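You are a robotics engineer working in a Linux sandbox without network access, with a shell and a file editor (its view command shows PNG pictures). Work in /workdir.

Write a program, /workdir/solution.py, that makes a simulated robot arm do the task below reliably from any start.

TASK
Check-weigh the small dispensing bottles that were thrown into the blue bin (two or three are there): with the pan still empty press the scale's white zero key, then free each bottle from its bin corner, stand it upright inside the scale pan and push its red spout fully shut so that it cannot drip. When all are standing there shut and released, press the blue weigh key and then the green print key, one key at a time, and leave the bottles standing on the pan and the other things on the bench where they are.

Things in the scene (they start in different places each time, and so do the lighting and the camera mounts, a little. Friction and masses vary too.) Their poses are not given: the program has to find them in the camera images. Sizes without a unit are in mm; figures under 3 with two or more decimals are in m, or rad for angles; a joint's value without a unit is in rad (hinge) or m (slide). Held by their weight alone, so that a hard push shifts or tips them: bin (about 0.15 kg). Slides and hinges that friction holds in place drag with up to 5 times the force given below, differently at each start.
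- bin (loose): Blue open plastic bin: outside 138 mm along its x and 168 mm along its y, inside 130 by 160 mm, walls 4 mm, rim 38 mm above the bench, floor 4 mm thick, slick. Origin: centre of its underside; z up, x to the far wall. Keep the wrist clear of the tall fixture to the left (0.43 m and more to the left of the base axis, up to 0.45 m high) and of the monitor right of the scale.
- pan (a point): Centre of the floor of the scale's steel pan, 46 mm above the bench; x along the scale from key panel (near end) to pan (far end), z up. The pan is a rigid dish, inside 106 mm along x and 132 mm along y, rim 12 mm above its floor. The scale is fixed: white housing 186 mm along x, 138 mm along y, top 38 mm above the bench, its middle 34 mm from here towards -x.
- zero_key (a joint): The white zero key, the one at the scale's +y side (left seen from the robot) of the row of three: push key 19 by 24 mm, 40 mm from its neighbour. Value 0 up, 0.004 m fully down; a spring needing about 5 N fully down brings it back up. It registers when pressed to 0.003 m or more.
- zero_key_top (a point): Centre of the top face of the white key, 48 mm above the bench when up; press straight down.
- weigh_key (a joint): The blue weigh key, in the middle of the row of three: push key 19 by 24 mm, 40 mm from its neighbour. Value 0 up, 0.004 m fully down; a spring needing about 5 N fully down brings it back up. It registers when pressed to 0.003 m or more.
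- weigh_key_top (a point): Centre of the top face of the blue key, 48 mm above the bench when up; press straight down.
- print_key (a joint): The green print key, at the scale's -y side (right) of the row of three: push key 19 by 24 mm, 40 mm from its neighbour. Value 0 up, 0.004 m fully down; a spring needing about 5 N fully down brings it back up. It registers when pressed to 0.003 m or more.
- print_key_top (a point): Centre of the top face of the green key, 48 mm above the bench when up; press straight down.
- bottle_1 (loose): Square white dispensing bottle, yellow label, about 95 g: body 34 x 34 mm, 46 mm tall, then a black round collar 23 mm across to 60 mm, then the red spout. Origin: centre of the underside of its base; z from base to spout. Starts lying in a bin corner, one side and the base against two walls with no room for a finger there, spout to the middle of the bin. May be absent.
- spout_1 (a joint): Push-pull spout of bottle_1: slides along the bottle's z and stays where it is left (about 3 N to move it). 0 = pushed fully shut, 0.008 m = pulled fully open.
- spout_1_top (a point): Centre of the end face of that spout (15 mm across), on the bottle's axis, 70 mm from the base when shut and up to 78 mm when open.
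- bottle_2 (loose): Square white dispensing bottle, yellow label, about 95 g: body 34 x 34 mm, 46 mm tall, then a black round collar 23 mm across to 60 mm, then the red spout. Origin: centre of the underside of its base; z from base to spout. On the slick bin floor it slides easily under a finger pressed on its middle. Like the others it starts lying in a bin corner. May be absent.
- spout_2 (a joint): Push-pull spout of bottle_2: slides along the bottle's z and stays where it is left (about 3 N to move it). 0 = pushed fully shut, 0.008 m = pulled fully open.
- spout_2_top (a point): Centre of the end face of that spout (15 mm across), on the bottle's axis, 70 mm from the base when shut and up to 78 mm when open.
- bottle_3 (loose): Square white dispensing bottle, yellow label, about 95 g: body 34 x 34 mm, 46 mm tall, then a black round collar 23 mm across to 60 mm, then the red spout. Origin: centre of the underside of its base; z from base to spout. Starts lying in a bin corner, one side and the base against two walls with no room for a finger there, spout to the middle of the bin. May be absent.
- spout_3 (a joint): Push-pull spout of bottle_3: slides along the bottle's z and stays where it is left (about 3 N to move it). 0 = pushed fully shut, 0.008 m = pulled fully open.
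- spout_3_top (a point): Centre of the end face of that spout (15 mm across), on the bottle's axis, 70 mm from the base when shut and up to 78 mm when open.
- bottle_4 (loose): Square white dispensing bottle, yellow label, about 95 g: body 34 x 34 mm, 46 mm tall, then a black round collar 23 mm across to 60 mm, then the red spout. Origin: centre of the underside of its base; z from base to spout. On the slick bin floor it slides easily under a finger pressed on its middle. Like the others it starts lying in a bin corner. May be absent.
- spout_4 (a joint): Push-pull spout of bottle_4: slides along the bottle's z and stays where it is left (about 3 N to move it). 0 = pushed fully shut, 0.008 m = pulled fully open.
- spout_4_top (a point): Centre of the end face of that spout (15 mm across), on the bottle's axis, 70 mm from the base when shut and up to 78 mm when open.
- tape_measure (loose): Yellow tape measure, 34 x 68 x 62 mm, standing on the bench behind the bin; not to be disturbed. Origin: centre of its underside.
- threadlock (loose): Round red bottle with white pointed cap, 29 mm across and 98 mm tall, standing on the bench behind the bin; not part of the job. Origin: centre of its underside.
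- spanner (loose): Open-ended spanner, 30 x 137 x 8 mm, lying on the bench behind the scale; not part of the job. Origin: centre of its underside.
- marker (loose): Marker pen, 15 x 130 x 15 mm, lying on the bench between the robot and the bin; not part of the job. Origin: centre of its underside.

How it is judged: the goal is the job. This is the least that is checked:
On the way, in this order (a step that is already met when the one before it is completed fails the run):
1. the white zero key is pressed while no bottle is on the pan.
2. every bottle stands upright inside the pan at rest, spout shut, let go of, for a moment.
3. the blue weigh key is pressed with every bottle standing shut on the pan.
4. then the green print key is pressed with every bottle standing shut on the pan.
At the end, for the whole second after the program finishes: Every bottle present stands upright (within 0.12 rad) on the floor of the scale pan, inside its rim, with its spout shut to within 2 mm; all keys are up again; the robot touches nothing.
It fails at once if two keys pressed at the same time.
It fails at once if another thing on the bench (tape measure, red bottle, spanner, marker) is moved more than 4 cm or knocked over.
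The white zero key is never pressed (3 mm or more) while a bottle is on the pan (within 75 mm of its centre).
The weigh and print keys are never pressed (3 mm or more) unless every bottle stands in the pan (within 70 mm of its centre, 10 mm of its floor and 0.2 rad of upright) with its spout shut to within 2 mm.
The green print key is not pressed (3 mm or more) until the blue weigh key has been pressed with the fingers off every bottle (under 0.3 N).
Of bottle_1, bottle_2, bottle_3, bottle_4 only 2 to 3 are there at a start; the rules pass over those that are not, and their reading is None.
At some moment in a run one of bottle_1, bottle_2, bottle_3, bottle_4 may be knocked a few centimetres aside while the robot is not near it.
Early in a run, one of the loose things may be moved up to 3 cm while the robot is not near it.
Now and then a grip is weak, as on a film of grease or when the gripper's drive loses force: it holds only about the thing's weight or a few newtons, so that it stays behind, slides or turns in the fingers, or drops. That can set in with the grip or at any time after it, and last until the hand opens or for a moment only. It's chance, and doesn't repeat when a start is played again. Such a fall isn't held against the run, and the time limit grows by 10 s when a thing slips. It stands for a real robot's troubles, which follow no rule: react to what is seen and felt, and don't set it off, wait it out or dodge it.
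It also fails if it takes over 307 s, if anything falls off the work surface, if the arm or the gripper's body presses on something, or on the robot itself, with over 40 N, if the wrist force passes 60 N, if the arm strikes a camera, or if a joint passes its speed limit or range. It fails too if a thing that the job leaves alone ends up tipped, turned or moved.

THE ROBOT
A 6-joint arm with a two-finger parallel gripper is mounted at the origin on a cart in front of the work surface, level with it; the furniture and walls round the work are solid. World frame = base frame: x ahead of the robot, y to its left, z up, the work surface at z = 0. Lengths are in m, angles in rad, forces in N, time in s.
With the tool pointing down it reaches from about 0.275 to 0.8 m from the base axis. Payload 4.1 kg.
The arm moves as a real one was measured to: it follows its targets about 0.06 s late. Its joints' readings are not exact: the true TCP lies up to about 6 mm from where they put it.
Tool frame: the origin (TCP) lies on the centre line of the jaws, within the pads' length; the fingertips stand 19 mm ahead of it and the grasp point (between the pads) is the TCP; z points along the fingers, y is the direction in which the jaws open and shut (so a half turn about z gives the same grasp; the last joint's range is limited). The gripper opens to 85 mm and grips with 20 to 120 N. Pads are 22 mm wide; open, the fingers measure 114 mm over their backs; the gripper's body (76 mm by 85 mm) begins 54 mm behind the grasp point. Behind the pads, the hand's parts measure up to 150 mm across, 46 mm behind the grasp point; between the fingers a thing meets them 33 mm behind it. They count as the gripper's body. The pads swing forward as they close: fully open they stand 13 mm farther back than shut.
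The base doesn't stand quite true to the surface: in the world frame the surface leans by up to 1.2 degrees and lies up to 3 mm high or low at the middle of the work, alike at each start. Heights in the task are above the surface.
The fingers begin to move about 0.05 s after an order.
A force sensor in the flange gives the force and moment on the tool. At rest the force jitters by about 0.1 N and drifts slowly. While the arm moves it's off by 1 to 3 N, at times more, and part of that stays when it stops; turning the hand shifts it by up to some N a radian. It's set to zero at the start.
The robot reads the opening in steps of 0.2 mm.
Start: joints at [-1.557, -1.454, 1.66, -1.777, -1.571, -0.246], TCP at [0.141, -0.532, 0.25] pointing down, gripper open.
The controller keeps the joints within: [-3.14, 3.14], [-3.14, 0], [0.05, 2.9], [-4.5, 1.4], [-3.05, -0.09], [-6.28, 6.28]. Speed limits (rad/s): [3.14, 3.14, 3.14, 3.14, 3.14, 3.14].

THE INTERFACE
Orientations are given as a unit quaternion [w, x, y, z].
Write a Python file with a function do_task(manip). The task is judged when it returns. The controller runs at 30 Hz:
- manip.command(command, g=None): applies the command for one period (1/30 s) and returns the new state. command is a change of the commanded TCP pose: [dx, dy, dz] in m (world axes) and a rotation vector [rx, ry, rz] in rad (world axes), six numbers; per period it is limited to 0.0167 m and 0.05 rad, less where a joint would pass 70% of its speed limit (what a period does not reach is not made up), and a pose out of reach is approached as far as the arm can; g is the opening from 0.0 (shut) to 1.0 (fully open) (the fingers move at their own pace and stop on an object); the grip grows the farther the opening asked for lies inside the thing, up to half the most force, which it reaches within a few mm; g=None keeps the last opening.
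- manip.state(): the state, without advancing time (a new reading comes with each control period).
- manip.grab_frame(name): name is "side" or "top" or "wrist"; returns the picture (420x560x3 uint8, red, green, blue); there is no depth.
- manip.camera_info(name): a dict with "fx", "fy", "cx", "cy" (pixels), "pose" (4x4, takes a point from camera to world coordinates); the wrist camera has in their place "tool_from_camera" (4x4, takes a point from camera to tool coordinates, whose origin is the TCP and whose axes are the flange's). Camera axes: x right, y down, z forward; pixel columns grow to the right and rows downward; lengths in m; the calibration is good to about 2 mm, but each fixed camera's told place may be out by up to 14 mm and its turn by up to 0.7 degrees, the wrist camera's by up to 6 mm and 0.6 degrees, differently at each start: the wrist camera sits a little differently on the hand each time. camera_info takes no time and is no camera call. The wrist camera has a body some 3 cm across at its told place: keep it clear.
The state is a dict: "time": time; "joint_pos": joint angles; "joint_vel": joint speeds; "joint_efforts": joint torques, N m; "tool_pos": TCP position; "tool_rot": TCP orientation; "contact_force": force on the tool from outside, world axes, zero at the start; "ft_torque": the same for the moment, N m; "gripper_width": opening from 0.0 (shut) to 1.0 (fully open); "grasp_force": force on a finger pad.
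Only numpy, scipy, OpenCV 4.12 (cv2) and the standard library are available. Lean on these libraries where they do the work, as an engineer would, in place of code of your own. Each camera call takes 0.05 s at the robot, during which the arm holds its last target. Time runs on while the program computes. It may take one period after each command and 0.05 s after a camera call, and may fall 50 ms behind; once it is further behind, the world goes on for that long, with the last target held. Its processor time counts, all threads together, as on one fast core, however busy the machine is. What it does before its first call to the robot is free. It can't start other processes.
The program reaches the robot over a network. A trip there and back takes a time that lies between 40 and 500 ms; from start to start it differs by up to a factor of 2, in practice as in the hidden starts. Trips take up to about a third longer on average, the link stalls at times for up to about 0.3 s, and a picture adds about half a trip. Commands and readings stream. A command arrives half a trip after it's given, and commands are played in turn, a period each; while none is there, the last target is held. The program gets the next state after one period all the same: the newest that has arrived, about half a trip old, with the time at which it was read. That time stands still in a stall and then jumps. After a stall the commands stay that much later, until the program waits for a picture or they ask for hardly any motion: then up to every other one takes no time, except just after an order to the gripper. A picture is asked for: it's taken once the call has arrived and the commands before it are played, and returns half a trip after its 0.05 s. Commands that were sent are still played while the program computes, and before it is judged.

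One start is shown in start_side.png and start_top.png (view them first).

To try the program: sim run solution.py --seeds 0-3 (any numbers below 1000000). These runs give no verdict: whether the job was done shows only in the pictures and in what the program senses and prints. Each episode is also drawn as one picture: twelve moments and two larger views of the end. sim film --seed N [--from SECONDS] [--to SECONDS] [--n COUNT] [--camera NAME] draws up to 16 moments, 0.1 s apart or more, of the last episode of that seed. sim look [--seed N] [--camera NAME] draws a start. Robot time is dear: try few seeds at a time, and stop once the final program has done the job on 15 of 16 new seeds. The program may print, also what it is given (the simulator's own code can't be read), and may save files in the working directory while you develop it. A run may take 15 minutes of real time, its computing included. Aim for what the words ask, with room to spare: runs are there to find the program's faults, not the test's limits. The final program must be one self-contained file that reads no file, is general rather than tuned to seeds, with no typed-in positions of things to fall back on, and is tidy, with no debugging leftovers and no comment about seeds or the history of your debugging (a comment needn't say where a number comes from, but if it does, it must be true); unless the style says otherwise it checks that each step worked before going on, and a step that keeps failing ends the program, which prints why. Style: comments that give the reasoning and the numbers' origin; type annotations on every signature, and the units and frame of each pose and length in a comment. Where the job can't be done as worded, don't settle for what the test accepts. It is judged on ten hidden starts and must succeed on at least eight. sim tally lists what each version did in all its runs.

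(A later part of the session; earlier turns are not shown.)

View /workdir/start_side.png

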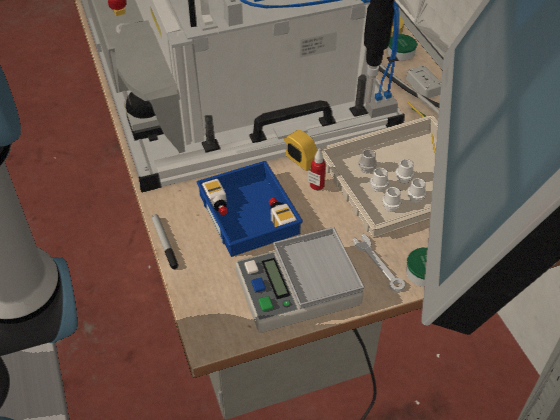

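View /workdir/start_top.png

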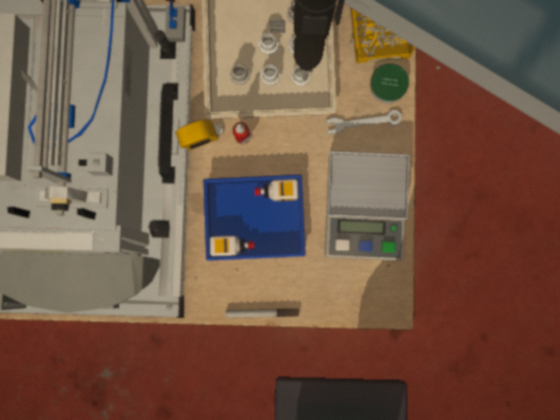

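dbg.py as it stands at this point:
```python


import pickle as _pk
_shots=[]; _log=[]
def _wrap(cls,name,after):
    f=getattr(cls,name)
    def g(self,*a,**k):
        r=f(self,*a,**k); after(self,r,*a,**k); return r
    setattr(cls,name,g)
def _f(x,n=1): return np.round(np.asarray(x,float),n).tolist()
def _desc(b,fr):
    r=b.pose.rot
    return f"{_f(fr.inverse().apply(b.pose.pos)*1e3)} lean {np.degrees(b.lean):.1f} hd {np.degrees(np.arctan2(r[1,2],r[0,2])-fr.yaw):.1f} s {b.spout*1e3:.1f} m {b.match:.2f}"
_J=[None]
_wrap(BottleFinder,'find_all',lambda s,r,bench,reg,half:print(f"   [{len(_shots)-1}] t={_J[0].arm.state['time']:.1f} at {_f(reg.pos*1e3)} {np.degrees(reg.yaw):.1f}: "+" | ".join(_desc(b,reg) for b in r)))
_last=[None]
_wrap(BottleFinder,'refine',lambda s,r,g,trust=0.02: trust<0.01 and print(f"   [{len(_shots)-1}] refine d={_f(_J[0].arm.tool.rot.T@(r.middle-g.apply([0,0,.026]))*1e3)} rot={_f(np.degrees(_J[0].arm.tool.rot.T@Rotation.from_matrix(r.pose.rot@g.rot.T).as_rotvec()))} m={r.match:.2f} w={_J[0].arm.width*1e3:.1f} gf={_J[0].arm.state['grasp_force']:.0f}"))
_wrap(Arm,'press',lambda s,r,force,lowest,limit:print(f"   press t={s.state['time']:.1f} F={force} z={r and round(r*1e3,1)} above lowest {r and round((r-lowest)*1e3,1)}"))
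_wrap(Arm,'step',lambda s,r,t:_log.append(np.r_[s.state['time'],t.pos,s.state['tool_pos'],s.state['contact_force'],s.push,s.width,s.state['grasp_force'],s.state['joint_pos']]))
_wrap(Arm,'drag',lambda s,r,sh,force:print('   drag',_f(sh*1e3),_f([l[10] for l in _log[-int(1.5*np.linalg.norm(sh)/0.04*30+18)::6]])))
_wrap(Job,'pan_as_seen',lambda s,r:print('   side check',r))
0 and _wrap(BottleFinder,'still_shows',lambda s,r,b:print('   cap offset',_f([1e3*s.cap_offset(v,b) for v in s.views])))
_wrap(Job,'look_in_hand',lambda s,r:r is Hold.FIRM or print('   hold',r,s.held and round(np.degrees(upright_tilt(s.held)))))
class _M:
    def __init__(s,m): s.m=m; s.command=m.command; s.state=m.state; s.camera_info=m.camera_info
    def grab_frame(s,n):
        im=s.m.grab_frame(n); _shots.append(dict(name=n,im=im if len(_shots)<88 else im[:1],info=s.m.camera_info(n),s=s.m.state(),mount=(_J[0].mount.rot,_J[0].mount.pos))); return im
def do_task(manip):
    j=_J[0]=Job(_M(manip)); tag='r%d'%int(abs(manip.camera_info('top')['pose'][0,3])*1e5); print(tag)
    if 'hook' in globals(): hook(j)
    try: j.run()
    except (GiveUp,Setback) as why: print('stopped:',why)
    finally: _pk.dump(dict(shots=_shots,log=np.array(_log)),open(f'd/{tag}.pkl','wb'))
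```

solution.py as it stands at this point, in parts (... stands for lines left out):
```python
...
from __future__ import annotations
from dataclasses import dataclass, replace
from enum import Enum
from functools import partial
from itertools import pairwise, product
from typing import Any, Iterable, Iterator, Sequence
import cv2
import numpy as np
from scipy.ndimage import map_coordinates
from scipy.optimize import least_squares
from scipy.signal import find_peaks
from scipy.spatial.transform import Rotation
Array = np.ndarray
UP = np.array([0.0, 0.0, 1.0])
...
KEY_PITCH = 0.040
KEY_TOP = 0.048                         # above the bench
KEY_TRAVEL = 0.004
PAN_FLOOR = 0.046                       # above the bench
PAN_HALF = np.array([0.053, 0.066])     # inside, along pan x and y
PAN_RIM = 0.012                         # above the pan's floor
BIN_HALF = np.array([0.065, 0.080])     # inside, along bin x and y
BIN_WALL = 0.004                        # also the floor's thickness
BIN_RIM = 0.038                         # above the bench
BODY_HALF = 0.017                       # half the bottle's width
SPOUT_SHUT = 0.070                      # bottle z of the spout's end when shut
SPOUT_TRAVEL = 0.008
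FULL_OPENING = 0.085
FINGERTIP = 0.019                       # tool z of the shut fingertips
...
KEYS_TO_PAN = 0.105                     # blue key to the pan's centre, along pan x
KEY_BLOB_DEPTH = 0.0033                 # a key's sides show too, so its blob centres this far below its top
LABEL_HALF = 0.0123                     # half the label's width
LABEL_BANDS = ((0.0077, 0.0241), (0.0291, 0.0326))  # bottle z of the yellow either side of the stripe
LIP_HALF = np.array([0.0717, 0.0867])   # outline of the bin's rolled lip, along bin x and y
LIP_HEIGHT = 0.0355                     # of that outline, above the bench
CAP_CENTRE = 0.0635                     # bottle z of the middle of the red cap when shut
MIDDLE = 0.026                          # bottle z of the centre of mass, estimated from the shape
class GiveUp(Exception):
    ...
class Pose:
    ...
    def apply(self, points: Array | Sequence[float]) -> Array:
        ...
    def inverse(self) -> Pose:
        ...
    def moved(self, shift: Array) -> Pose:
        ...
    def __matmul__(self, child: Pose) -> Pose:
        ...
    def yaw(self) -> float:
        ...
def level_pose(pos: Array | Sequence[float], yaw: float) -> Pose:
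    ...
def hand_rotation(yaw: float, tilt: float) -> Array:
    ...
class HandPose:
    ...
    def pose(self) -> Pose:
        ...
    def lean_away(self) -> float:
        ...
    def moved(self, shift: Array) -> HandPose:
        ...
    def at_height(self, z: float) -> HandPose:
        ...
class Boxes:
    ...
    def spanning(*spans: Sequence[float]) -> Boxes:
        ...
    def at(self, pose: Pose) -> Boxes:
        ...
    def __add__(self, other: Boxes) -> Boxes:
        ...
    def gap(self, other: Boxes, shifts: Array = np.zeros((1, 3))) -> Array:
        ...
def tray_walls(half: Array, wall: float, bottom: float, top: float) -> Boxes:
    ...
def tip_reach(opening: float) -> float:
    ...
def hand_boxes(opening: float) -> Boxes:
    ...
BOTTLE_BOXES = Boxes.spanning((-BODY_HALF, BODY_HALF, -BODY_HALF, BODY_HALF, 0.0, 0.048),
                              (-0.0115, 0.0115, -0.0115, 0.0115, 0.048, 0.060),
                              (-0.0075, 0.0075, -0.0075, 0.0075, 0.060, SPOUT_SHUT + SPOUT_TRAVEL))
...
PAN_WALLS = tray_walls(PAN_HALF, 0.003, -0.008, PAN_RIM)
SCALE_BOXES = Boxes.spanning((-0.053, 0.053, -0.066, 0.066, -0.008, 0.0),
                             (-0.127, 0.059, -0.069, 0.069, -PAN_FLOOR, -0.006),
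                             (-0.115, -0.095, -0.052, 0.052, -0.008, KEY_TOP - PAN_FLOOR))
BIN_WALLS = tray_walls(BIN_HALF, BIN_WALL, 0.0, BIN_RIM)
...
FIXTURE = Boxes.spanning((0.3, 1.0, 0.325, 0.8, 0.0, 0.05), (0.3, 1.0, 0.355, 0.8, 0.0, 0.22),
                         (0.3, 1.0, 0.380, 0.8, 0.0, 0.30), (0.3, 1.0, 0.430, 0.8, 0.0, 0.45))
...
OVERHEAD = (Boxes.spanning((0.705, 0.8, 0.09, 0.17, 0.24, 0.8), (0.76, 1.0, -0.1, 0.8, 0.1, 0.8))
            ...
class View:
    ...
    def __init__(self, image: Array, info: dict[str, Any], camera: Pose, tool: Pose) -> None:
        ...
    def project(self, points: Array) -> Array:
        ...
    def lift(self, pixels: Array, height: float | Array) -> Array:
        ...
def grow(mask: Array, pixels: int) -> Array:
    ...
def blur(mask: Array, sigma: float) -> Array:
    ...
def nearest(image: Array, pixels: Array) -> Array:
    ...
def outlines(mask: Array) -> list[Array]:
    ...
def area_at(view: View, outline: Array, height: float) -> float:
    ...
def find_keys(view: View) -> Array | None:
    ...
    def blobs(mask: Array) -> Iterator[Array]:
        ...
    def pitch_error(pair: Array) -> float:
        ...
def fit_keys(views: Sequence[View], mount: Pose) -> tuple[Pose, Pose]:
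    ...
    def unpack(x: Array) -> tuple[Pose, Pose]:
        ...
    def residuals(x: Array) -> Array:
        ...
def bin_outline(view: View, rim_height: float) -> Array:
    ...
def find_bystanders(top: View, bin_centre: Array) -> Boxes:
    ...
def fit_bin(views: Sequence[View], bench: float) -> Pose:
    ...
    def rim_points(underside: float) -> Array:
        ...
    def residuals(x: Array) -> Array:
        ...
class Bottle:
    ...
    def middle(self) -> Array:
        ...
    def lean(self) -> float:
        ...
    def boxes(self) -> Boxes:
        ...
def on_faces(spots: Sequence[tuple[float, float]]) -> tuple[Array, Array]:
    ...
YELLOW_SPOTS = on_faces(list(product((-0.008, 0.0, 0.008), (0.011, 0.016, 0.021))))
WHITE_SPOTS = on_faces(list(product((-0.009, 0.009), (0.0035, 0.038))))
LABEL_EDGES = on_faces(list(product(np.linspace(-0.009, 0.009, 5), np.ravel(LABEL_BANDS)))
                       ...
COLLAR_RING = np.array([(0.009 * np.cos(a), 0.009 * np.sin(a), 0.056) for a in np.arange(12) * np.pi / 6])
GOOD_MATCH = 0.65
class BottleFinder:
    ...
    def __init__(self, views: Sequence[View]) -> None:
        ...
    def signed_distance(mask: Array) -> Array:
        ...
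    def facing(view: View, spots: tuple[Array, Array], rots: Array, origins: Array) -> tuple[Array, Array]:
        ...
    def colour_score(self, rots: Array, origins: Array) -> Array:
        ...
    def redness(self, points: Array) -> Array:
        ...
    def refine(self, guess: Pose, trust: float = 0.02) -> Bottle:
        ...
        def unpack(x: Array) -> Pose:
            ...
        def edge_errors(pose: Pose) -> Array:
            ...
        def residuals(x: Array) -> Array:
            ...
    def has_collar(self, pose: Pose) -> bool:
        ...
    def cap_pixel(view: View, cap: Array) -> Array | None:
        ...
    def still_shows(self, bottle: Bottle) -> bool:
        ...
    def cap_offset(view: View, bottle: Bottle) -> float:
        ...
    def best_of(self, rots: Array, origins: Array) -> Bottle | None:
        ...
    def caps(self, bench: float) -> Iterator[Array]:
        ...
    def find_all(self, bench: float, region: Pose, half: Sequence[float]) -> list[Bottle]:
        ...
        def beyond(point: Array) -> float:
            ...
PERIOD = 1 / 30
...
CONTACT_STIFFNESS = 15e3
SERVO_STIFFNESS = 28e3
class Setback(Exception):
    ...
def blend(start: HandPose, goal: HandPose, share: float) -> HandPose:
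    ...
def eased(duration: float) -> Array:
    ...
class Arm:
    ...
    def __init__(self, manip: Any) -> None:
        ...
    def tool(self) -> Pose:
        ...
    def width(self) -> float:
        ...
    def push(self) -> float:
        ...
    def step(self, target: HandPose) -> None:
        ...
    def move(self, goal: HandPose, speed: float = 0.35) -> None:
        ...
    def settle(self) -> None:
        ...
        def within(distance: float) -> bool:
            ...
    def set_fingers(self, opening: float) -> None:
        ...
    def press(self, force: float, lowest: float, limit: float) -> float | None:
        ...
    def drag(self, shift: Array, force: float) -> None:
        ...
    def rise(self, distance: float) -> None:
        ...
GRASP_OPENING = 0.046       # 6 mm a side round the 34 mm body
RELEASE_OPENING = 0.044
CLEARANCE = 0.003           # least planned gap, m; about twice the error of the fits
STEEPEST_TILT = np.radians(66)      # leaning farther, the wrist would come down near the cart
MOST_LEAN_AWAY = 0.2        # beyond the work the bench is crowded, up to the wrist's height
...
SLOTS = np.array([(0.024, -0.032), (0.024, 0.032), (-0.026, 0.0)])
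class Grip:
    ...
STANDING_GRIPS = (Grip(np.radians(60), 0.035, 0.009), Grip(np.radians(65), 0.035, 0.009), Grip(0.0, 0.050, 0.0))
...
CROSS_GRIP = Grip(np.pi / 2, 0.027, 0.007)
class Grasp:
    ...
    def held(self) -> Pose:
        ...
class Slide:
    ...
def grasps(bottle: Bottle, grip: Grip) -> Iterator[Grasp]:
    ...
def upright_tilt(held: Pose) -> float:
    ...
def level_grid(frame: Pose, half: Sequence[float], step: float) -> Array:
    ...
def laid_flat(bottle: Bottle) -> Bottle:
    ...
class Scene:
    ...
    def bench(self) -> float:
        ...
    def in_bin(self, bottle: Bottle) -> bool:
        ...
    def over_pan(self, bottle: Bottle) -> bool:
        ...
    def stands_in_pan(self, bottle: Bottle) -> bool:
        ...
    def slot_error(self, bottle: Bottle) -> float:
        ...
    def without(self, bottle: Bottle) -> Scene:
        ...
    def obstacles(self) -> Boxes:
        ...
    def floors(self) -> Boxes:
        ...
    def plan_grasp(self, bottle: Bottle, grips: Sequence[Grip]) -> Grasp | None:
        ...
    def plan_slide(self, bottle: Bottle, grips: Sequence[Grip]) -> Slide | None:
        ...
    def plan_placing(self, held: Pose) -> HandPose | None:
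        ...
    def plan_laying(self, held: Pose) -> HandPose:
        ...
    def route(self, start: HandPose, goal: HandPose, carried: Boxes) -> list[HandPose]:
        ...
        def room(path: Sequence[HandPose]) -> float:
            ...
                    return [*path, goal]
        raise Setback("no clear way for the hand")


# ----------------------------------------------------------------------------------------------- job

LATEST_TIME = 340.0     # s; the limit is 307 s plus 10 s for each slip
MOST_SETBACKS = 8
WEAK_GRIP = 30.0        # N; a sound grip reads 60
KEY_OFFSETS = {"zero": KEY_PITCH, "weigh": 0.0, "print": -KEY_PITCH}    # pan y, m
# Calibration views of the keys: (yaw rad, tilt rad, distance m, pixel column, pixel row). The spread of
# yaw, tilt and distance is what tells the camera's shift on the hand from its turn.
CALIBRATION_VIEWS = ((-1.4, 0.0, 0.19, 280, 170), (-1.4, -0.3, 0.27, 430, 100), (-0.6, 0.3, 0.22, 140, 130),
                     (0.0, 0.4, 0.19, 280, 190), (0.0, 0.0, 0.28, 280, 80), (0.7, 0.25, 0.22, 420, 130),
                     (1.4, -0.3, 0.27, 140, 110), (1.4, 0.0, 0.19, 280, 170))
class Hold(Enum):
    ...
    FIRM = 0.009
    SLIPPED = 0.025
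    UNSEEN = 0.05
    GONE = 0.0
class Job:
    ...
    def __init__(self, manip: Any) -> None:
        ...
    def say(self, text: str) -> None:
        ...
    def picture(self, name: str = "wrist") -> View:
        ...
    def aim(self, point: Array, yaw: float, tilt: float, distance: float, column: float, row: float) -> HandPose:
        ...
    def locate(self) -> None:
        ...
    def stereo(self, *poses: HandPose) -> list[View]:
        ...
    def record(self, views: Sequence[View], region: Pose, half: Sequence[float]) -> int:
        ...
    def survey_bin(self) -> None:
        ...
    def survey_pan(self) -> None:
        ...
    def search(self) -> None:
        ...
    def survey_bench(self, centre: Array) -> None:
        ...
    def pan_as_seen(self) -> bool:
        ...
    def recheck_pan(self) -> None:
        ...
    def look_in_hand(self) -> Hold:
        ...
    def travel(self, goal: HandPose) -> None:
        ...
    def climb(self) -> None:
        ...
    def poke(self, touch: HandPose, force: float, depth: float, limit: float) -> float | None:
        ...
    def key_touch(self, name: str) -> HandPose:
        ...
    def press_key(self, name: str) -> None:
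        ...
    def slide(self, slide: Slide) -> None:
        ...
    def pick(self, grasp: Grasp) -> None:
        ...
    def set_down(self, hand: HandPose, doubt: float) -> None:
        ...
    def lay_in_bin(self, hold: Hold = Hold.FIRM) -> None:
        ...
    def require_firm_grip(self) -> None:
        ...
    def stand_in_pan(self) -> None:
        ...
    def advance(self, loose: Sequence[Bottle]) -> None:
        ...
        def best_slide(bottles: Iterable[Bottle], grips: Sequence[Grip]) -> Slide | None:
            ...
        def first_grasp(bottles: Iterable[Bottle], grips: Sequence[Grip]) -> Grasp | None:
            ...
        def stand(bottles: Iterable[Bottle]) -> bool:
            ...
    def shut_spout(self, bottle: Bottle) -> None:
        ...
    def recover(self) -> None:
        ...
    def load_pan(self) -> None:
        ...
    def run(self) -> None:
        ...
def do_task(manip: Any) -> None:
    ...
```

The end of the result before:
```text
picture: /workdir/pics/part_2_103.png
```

View /workdir/pics/part_2_103.png

```bash
cd /workdir && sed -e 's/^0 and _wrap/_wrap/' dev.py > dev2.py && sed -i 's/^MOST_SETBACKS = 8/MOST_SETBACKS = 1/' dev2.py && sim run dev2.py --seeds 103
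```

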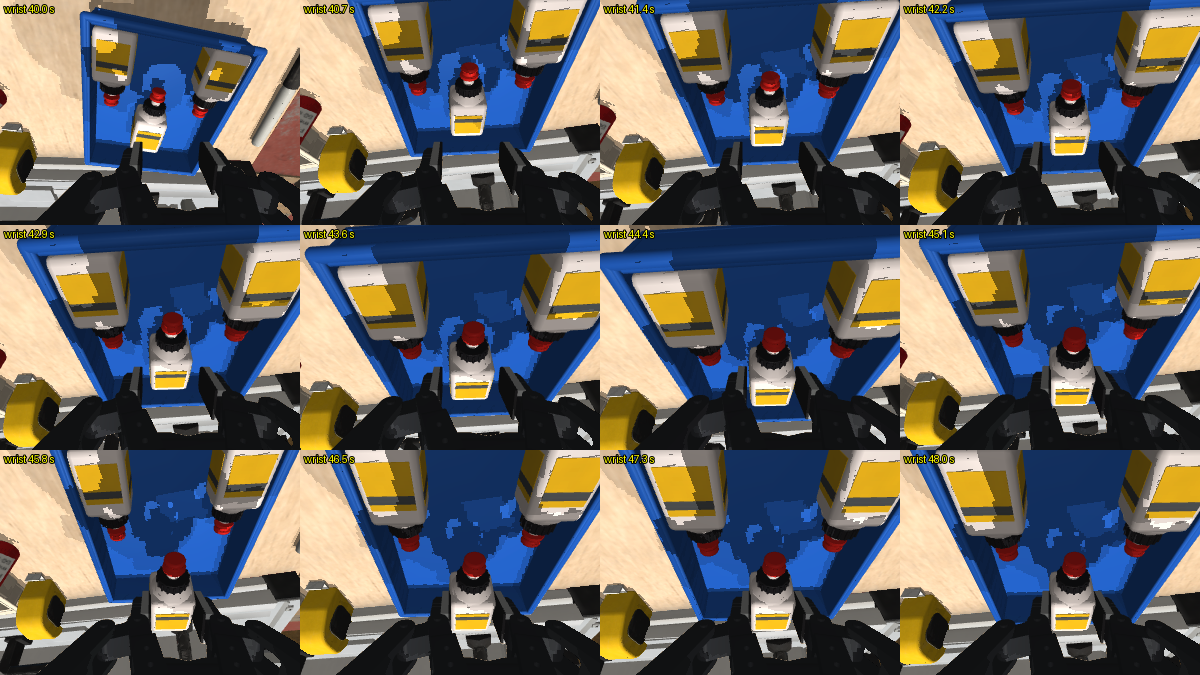

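```text
seed 103: ran (73.54 s, 1.07 s of it while the program computed)
  peaks (forces smoothed over 0.04 s; joint_speed as a share of its limit): {'wrist_N': 21.67, 'joint_speed': 0.49}
  printed:
    r39833
       press t=17.0 F=10.0 z=64.8 above lowest 3.4
      17.6 s  zero key pressed
       [11] t=20.0 at [511.9, 224.4, 1.1] -7.8: [-47.2, -78.0, 20.9] lean 88.6 hd 89.9 s 5.8 m 0.99 | [-47.0, 77.5, 19.7] lean 87.3 hd -90.6 s 5.8 m 0.99 | [48.1, -77.5, 22.3] lean 88.5 hd 90.6 s 7.0 m 0.95
      20.0 s  3 bottles in the bin
       side check True
      20.0 s  sliding a bottle by 35 mm
       press t=23.9 F=4.0 z=57.8 above lowest 3.7
       drag [34.7, -4.7, 0.0] [9.9, 5.0, 6.1, 6.7, 7.7, 9.7, 10.3, 10.9, 11.0, 10.3]
       [13] t=30.1 at [511.8, 224.5, 1.2] -7.8: [-12.7, 77.6, 20.0] lean 86.8 hd -90.2 s 5.7 m 0.95 | [48.5, -77.4, 21.9] lean 88.2 hd 90.9 s 6.9 m 0.94
       cap offset [inf, 0.4]
       cap offset [inf, inf]
       cap offset [0.5, 0.5]
       [15] t=33.0 at [546.0, 14.5, 48.4] -0.5: 
       [17] t=35.4 at [511.8, 224.3, 1.2] -7.8: [4.3, 49.0, 20.4] lean 86.7 hd -92.7 s 6.3 m 0.99 | [47.5, -77.2, 22.3] lean 88.0 hd 90.5 s 6.8 m 0.93
       cap offset [inf, inf]
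       cap offset [0.5, 0.8]
       [19] t=37.7 at [528.9, 119.5, 24.8] 0.0: [-74.2, 35.2, -4.9] lean 85.2 hd 82.6 s 5.2 m 0.99 | [-6.5, 153.3, -2.6] lean 88.6 hd -99.8 s 4.7 m 0.93 | [20.2, 22.3, -2.8] lean 86.7 hd 83.5 s 7.3 m 0.81
       side check True
      37.7 s  gripping a bottle with the hand tilted -30 degrees
       [20] refine d=[-0.6, -0.1, -0.1] rot=[1.1, 0.9, -0.3] m=0.97 w=46.1 gf=0
       press t=44.2 F=8.0 z=None above lowest None
       [21] refine d=[-0.3, -0.4, 0.1] rot=[0.6, 0.9, -0.6] m=0.96 w=32.4 gf=61
       cap offset [5.2]
       hold Hold.SLIPPED 59
       press t=49.7 F=4.0 z=40.2 above lowest 4.0
      50.6 s  setback: the bottle slipped in the fingers and was put back
       [23] t=54.9 at [511.9, 224.5, 1.2] -7.7: [-0.9, 59.2, 20.5] lean 86.7 hd -89.3 s 6.1 m 0.96 | [48.3, -77.3, 21.9] lean 87.9 hd 90.9 s 6.9 m 0.94
       cap offset [0.7, 0.7]
       cap offset [inf, 0.4]
       cap offset [1.1, 0.2]
       [25] t=57.7 at [546.0, 14.5, 48.4] -0.5: 
       [27] t=59.3 at [546.0, 14.5, 48.4] -0.5: 
       [29] t=61.6 at [511.8, 224.4, 1.2] -7.8: [-0.3, 59.6, 20.6] lean 87.7 hd -89.6 s 6.5 m 0.98 | [46.9, -77.2, 22.6] lean 88.1 hd 90.0 s 6.8 m 0.92
       cap offset [0.4, 0.5]
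       cap offset [0.6, 1.0]
       [31] t=63.9 at [528.9, 119.5, 24.8] 0.0: [-74.1, 35.0, -4.8] lean 85.6 hd 82.7 s 5.4 m 0.99 | [-10.2, 164.3, -3.0] lean 88.5 hd -96.3 s 4.7 m 0.90 | [20.4, 22.3, -2.9] lean 87.1 hd 83.4 s 7.6 m 0.82
       side check True
      63.9 s  gripping a bottle with the hand tilted -30 degrees
       [32] refine d=[-0.8, 0.2, 0.3] rot=[0.6, 0.9, -0.3] m=0.97 w=46.1 gf=0
       press t=71.2 F=8.0 z=None above lowest None
      72.2 s  setback: no sound grip on the body
    stopped: too many setbacks
seed 103 drawn, picture: /workdir/pics/film_27_103.png
1 run
```

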